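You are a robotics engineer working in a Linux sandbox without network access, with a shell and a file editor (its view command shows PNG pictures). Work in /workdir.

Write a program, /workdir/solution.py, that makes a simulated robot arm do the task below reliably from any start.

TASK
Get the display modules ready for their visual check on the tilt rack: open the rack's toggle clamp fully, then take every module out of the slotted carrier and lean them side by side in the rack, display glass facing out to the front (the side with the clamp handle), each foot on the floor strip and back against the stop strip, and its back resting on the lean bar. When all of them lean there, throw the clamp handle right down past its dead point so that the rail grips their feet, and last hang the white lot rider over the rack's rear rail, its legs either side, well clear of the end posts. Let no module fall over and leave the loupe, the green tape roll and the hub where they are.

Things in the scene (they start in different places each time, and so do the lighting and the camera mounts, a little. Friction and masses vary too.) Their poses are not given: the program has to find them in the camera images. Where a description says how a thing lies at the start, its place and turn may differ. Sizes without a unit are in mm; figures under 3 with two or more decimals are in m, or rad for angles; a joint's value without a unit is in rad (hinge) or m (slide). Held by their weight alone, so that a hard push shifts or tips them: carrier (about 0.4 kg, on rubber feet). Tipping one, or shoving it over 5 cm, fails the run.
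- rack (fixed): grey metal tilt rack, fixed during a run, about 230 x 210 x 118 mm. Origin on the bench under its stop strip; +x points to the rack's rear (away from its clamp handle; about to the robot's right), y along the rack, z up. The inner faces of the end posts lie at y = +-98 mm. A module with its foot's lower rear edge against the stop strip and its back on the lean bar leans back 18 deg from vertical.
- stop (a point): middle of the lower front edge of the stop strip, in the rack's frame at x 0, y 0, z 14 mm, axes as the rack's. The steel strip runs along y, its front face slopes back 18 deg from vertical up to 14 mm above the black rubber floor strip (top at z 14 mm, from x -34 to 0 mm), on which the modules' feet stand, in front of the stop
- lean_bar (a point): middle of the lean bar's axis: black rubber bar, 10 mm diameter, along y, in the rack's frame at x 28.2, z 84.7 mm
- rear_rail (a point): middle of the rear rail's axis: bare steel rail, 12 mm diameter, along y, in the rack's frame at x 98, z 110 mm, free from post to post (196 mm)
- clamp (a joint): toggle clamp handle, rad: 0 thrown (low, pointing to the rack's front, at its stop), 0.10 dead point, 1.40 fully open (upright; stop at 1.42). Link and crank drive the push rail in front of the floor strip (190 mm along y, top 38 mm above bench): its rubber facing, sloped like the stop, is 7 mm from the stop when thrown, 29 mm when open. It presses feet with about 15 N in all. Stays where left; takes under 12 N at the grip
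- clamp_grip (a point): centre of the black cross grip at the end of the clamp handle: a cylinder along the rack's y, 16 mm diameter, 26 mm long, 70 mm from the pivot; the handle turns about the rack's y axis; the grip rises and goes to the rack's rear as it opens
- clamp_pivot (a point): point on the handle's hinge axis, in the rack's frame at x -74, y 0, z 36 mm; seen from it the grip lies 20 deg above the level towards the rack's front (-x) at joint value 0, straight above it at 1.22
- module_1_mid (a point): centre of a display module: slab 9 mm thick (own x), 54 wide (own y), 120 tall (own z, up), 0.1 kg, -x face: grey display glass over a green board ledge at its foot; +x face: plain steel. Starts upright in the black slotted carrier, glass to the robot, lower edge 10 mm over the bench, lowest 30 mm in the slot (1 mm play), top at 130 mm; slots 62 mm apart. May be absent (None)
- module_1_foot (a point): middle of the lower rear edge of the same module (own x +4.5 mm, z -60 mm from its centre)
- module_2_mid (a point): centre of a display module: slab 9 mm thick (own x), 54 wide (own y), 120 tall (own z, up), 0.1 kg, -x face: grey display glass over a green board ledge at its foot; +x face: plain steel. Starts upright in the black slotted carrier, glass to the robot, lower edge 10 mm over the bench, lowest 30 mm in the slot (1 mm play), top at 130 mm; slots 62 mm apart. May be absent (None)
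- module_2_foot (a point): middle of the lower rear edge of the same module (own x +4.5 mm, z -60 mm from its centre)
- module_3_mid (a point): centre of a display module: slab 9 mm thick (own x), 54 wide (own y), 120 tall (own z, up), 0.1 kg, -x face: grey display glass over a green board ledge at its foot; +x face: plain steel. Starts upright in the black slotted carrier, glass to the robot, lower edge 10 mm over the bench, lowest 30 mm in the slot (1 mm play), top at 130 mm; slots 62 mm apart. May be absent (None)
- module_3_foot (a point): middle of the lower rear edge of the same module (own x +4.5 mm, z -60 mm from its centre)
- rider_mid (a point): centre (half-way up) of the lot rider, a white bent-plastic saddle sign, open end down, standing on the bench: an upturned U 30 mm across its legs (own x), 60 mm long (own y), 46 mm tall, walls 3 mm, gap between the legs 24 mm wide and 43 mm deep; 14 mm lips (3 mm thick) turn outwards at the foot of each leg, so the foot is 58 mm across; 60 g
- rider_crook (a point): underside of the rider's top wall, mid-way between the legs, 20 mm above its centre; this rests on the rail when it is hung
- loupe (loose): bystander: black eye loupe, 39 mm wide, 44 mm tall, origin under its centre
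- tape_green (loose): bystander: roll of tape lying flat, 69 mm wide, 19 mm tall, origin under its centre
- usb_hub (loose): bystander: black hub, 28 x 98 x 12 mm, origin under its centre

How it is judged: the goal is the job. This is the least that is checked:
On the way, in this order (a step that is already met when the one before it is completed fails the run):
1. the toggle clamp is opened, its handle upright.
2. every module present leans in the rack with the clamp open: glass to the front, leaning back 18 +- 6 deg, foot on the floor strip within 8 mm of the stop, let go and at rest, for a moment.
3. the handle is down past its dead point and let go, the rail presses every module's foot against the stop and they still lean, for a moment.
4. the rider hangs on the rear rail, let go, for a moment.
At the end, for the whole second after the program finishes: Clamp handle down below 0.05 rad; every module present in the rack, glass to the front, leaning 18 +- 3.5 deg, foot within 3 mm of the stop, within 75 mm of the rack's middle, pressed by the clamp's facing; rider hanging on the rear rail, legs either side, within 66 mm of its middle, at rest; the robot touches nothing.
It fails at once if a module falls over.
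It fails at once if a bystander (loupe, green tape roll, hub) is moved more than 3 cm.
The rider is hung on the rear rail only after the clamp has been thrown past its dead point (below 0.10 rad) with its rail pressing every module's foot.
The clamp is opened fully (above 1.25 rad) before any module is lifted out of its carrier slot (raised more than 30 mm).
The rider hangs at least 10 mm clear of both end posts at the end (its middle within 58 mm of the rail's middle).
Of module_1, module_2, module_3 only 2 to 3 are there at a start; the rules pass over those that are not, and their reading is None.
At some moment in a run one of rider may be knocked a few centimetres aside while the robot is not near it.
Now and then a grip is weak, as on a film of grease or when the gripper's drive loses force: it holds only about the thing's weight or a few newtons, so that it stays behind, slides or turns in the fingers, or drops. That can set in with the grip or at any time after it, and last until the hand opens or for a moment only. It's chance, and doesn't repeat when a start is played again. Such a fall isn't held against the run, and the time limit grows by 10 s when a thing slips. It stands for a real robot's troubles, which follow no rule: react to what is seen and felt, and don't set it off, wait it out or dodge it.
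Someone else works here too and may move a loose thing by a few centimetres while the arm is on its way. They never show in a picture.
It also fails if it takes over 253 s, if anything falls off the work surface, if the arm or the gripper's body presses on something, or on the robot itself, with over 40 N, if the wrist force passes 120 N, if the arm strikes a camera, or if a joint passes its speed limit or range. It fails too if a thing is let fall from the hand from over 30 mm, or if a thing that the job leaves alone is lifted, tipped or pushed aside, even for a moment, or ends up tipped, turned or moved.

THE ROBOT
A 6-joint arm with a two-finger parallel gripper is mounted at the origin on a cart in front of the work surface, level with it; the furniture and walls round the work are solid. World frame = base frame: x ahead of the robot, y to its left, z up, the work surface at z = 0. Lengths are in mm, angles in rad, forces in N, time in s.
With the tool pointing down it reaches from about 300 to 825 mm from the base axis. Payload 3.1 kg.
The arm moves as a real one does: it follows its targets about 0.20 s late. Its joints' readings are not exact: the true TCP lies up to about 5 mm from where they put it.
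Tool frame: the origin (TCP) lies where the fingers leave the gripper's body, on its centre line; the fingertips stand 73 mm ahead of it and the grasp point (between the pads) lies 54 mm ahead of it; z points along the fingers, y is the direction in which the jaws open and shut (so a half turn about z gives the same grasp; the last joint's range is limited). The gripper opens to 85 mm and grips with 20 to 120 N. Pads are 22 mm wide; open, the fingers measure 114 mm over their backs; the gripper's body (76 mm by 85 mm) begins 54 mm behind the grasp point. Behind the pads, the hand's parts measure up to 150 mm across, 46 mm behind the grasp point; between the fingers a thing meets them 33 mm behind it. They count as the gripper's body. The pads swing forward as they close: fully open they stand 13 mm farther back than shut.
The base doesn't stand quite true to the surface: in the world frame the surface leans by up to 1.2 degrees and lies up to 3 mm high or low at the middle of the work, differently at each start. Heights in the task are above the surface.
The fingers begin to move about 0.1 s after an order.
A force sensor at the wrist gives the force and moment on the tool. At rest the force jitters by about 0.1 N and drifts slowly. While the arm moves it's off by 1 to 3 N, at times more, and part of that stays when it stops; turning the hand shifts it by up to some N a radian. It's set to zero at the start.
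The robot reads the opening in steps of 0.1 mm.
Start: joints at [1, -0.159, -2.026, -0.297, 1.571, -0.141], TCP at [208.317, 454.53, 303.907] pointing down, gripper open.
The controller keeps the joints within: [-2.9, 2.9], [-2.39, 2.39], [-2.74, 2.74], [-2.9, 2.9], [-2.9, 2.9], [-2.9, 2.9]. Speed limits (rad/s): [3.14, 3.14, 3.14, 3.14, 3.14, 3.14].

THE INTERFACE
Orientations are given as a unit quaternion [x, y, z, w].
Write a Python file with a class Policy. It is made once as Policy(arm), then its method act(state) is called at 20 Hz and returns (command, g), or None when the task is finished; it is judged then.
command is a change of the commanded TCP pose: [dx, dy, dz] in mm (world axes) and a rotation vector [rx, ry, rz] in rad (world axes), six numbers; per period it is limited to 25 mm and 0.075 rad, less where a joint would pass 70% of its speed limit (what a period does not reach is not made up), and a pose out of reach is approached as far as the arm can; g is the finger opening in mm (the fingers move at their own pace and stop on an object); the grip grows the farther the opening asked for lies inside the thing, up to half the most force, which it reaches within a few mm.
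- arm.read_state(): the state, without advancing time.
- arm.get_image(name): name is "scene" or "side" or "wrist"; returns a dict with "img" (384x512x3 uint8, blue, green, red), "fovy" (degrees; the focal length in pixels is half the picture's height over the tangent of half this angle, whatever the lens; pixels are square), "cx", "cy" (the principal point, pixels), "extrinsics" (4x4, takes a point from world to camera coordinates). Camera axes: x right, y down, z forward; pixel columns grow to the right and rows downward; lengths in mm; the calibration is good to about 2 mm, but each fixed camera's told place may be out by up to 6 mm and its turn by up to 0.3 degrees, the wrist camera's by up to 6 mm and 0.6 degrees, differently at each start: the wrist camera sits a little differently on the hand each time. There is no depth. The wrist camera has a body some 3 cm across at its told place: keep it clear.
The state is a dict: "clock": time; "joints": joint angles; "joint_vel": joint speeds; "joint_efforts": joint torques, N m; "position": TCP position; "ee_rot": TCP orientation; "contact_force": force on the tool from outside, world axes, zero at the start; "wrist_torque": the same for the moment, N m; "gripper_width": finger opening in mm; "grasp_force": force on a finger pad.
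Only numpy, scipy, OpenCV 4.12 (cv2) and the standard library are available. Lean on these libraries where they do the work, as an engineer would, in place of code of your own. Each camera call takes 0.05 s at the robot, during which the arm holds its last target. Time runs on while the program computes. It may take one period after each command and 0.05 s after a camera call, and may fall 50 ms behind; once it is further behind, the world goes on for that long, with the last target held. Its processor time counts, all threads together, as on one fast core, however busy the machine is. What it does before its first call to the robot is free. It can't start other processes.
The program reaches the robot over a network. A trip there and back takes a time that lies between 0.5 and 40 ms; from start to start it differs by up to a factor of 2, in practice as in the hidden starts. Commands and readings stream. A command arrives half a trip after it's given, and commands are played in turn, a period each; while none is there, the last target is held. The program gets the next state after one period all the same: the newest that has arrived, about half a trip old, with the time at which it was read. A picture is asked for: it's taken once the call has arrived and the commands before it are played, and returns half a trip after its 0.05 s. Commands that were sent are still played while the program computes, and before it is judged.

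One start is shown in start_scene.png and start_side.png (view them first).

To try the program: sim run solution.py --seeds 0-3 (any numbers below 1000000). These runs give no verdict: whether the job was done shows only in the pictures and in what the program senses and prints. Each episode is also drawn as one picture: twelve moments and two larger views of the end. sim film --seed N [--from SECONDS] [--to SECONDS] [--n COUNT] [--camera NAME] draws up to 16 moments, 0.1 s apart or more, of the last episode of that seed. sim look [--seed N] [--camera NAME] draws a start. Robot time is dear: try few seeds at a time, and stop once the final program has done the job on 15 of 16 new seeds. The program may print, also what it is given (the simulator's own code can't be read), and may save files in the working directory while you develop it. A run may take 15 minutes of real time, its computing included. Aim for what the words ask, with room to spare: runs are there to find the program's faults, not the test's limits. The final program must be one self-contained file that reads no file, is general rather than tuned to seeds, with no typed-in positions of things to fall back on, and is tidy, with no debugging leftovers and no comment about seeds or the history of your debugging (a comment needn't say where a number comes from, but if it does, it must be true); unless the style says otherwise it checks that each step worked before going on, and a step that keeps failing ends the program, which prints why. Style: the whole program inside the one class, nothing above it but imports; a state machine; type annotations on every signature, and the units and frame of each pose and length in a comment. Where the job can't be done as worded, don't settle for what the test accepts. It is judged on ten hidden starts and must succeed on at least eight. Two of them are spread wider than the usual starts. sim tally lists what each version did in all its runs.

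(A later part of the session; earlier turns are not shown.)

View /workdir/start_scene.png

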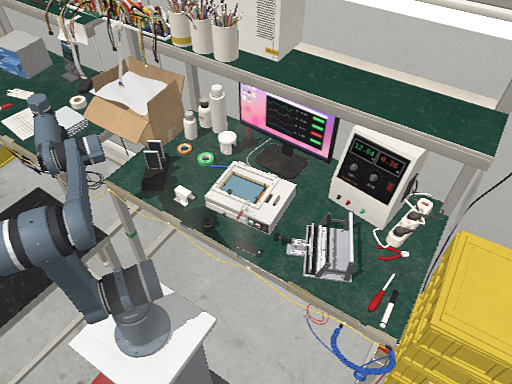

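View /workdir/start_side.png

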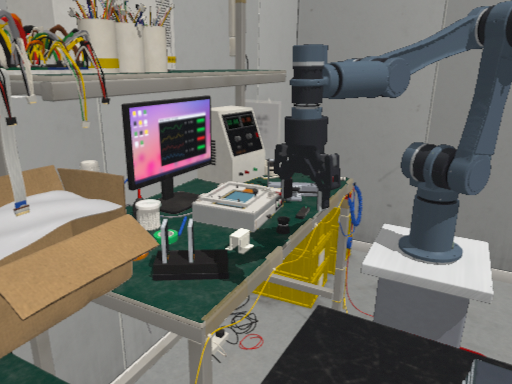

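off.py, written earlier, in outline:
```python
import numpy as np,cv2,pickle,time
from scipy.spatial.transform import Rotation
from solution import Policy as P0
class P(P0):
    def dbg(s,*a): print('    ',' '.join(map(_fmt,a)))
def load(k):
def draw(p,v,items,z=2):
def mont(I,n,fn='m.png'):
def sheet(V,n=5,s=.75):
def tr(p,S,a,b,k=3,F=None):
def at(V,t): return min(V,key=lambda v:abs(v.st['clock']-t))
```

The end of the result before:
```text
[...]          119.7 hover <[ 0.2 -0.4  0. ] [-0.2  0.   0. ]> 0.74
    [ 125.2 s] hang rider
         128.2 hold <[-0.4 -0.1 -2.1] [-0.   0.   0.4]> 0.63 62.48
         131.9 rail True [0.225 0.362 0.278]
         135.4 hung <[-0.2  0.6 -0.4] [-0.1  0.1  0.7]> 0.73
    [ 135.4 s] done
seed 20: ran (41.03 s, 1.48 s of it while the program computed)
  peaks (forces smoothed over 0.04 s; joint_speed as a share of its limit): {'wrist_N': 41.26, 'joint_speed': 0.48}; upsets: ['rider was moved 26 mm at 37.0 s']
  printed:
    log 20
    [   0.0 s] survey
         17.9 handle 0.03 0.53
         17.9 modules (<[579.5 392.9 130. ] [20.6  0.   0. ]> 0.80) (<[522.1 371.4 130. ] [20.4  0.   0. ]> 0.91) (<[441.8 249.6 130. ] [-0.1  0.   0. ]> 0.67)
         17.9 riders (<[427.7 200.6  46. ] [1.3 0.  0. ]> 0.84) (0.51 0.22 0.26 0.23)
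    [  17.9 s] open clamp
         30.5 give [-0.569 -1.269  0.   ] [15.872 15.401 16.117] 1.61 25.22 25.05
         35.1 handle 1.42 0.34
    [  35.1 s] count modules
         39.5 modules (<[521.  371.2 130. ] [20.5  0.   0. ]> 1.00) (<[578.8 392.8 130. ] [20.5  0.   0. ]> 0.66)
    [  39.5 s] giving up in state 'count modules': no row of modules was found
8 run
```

```bash
cd /workdir; python3 -c "
from off import *
I=[]
for k,ts in ((16,(120.1,123.3,133.1,136,144.7,40,49.5)),(15,(121.4,122.7)),(20,(39.5,)),(13,(129.6,145.1))):
  p,V,S,_=load(k)
  I+=[cv2.resize(at(V,t).image,None,fx=1.3,fy=1.3,interpolation=cv2.INTER_CUBIC) for t in ts]
mont(I,3)
p,V,S,_=load(16);tr(p,S,123.3,129,3,np.eye(4));print()
p,V,S,_=load(15);tr(p,S,124,126.3,2,np.eye(4))
"; sim film --seed 16 --from 124 --to 126 --n 4 --camera side;  sim film --seed 13 --from 125 --to 128.5 --n 8 --camera wrist
```

View /workdir/m.png

```text
123.40 [493.3 199.2 191.2] [-0.5  0.6  0.9] [ 4.6  1.4 -0.3] [-0.   -0.01 -0.13] 44 85.0 0.0
123.55 [493.3 199.3 191.2] [-4.7  3.5  4.4] [ 4.6  1.5 -0.1] [-0.03 -0.01 -0.14] 44 77.2 0.0
123.70 [494.2 199.5 191.4] [-11.    8.4  10.4] [4.7 2.2 1. ] [ 0.03 -0.   -0.14] 44 56.2 0.0
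123.85 [497.3 195.8 184.1] [-16.9  10.5  10.3] [ 4.2  1.3 -0.3] [ 0.01  0.   -0.14] 44 44.1 0.0
124.00 [506.2 190.5 178.7] [-17.2  11.2  12.4] [4.8 2.  0.1] [-0.01 -0.01 -0.13] 44 43.9 0.0
124.15 [515.6 184.5 171.8] [-15.6  10.3  12. ] [4.4 1.6 0.2] [-0.01 -0.02 -0.14] 44 43.9 0.0
124.30 [524.6 178.7 164.9] [-12.    8.    9.4] [ 4.5  1.1 -0.6] [-0.01 -0.01 -0.14] 44 43.9 0.0
124.45 [531.9 174.  159.2] [-6.6  4.5  5.2] [4.8 1.5 0.1] [-0.02 -0.02 -0.13] 44 43.9 0.0
124.60 [536.4 171.1 155.7] [-2.1  1.6  1.7] [4.6 1.6 0.1] [-0.02 -0.02 -0.14] 44 43.9 0.0
124.75 [538.1 170.  154.5] [-0.4  0.5  1.1] [ 4.5  1.6 -0. ] [-0.01 -0.01 -0.14] 44 43.9 0.0
124.90 [538.5 169.8 154.1] [0.  0.4 4.3] [4.3 1.5 0.2] [-0.   -0.01 -0.13] 44 43.9 0.0
125.05 [539.1 169.9 152.9] [0.6 0.4 9.2] [4.7 1.6 0.1] [-0.   -0.01 -0.13] 44 43.9 0.0
125.20 [540.3 170.  150.3] [ 1.8  0.6 14.5] [ 4.2  1.5 -0.2] [-0.01 -0.   -0.13] 44 43.9 0.0
125.35 [540.6 170.  144.1] [ 2.1  0.6 17.5] [ 4.8  1.5 -0.1] [-0.02  0.   -0.14] 44 43.9 0.0
125.50 [539.6 169.7 134.6] [ 1.1  0.3 17.4] [4.6 1.5 0.2] [-0.01  0.   -0.14] 44 43.9 0.0
125.65 [539.1 169.6 125. ] [ 0.6  0.1 16.3] [ 4.6  1.6 -0. ] [ 0.   -0.02 -0.13] 44 43.9 0.0
125.80 [538.9 169.4 115.8] [ 0.4 -0.  13.9] [4.4 1.8 0.1] [-0.01 -0.02 -0.15] 44 43.9 0.0
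125.95 [538.8 169.3 107.7] [ 0.3 -0.1 10.2] [ 4.6  1.9 -0.5] [-0.01 -0.01 -0.14] 44 43.9 0.0
126.10 [538.7 169.3 101.5] [ 0.3 -0.2  5.5] [ 4.6  2.  -0.1] [-0.   -0.   -0.13] 44 43.9 0.0
126.25 [538.7 169.2  97.8] [ 0.2 -0.2  1.8] [ 4.8  1.3 -0.1] [-0.   -0.01 -0.13] 44 43.9 0.0
126.40 [538.8 169.2  96.5] [ 0.3 -0.2  0.5] [4.4 1.5 0. ] [-0.   -0.02 -0.14] 44 43.9 0.0
126.55 [538.8 169.2  96.2] [ 0.3 -0.2  0.2] [4.5 1.7 0. ] [-0.01 -0.01 -0.13] 0 43.9 0.0
126.70 [538.9 169.2  96.4] [ 0.4 -0.2  0.4] [6.2 1.6 1.8] [-0.01 -0.12 -0.15] 0 28.9 60.4
126.85 [539.  169.2  96.4] [ 0.5 -0.2  0.2] [4.3 1.4 1.9] [-0.05  0.12 -0.14] 0 28.9 62.6
127.00 [539.  169.2  96.4] [ 0.5 -0.2 -0.6] [4.6 1.4 1.1] [-0.03  0.01 -0.14] 0 28.9 62.5
127.15 [539.  169.2  96.4] [ 0.5 -0.2 -1.9] [4.5 1.4 1.1] [-0.04  0.03 -0.13] 0 28.9 62.5
127.30 [538.9 169.2  96.4] [ 0.4 -0.2 -3.5] [5.3 1.5 2.7] [ 0.01 -0.14 -0.13] 0 28.9 62.5
127.45 [538.3 169.1  96.4] [-0.2 -0.3 -5.4] [5.3 1.6 2.2] [ 0.04 -0.24 -0.14] 0 28.9 62.8
127.60 [537.6 169.4  97.7] [-0.9 -0.  -6.5] [ 4.4  2.  -0.8] [-0.01 -0.03 -0.14] 0 28.9 62.3
127.75 [537.1 169.5  99.7] [-1.4  0.  -6.9] [ 5.8  1.5 -6.1] [ 0.13 -0.36 -0.08] 0 28.9 61.6
127.90 [536.  169.4 100.1] [ -2.5  -0.1 -16.8] [  9.1   1.9 -19.2] [ 0.74 -1.16  0.03] 0 28.9 60.6
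128.05 [533.6 169.1 100.8] [ -4.9  -0.4 -37. ] [ 13.7   3.  -39.3] [ 1.66 -2.26  0.16] 0 28.7 62.4
128.20 [529.6 168.3 107.4] [-2.6 -0.4  2.6] [  3.   -1.2 -42.6] [ 0.65 -0.29 -0.16] 0 28.7 65.4
128.35 [536.4 170.2 121.6] [ 4.2  1.6 16.9] [ 3.2  3.7 -2.2] [ 0.33  0.07 -0.16] 0 28.7 66.6
128.50 [536.2 170.1 120.4] [ 4.   1.4 15.7] [ 4.5  3.7 -0.6] [ 0.51  0.   -0.17] 45 28.7 66.6
128.65 [535.8 169.4 117.6] [ 3.6  0.7 12.8] [4.8 1.6 0.1] [-0.01 -0.01 -0.13] 45 43.9 0.0
128.80 [535.4 169.5 115.8] [ 3.2  0.8 10.6] [4.9 1.4 0. ] [-0.01 -0.03 -0.14] 45 45.0 0.0
128.95 [534.4 169.4 114.4] [2.1 0.7 2.3] [4.7 1.7 0.2] [ 0.   -0.04 -0.14] 45 45.0 0.0

124.02 [445.9 118.2 156.7] [ 1.9 -3.3  2.7] [ 1.   0.3 -0.2] [ 0.02 -0.05  0.03] 44 43.9 0.0
124.12 [444.9 120.1 155.2] [ 0.8 -1.4  1.2] [ 1.5  0.3 -0.3] [ 0.02 -0.05  0.02] 44 43.9 0.0
124.22 [444.4 121.  154.5] [ 0.4 -0.6  1.2] [1.5 0.3 0. ] [ 0.01 -0.06  0.04] 44 43.9 0.0
124.32 [444.3 121.3 154.3] [ 0.2 -0.2  3. ] [1.4 0.1 0.1] [ 0.   -0.06  0.03] 44 43.9 0.0
124.42 [444.2 121.4 153.8] [ 0.2 -0.1  5.7] [1.3 0.2 0.1] [ 0.01 -0.05  0.03] 44 43.9 0.0
124.52 [444.2 121.5 152.4] [ 0.1 -0.1  8.6] [1.3 0.5 0.3] [ 0.   -0.07  0.03] 44 43.9 0.0
124.62 [444.2 121.5 149.9] [ 0.1 -0.  11.3] [1.1 0.4 0.1] [ 0.01 -0.05  0.04] 44 43.9 0.0
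124.72 [444.2 121.5 146.3] [ 0.1 -0.  13.6] [1.6 0.2 0.2] [ 0.   -0.07  0.04] 44 43.9 0.0
124.82 [444.2 121.5 141.8] [ 0.1 -0.  15.2] [1.6 0.1 0.2] [ 0.02 -0.07  0.03] 44 43.9 0.0
124.92 [444.2 121.5 136.5] [ 0.1  0.  16.2] [ 1.   0.6 -0.1] [ 0.02 -0.06  0.03] 44 43.9 0.0
125.02 [444.5 121.6 131.3] [ 0.4  0.1 17. ] [-10.4  -0.5  17.1] [-0.21  1.55  0.03] 44 43.9 9.2
125.12 [445.  122.6 130.2] [-0.   0.6 -3.3] [-48.4 -13.2  50.1] [-2.52  7.37 -0.4 ] 44 43.9 25.1
125.22 [445.2 122.7 129.8] [ 0.2  0.6 -3.8] [-64.  -16.7  64.1] [-3.07  9.82 -0.52] 44 43.9 32.4
125.32 [444.7 122.6 130.3] [-0.4  0.5 -3.3] [-35.4  -9.8  44.6] [-1.83  5.19 -0.3 ] 44 43.9 22.3
125.42 [443.9 122.3 130.9] [-1.1  0.2 -2.7] [-9.4 -2.9 19.2] [-0.56  1.19 -0.08] 44 43.9 9.6
125.52 [443.8 122.2 131.1] [-1.2  0.2 -2.5] [-3.7 -1.3 12.9] [-0.29  0.42 -0.02] 44 43.9 6.5
125.62 [443.7 122.2 131.2] [-1.3  0.2 -2.4] [-1.7 -0.8 11.1] [-0.19  0.15 -0.  ] 44 43.9 5.5
125.72 [443.7 122.2 131.2] [-1.3  0.1 -2.4] [-1.2 -0.5 10.5] [-0.15  0.06 -0.  ] 44 43.9 5.2
125.82 [443.7 122.2 131.2] [-1.3  0.1 -4.3] [-0.8 -0.5 10.3] [-0.14  0.01 -0.  ] 44 43.9 5.1
125.92 [443.7 122.2 131.3] [-1.3  0.1 -9.7] [ 0.1 -0.2  9.4] [-0.1  -0.14  0.02] 44 43.9 4.6
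126.02 [443.2 122.  131.5] [ -1.7  -0.1 -17.5] [4.2 0.8 2.4] [ 0.12 -0.6   0.04] 44 44.1 1.2
126.12 [441.7 121.8 133. ] [ -3.1  -0.4 -25.6] [ 0.6  0.2 -0.8] [ 0.02 -0.03  0.04] 44 43.9 0.0
126.22 [443.  121.9 141.1] [ -1.7  -0.4 -27. ] [ 1.3  0.4 -0.2] [ 0.03 -0.06  0.03] 44 43.9 0.0
picture: /workdir/pics/part_1_16.png
picture: /workdir/pics/part_2_13.png
```

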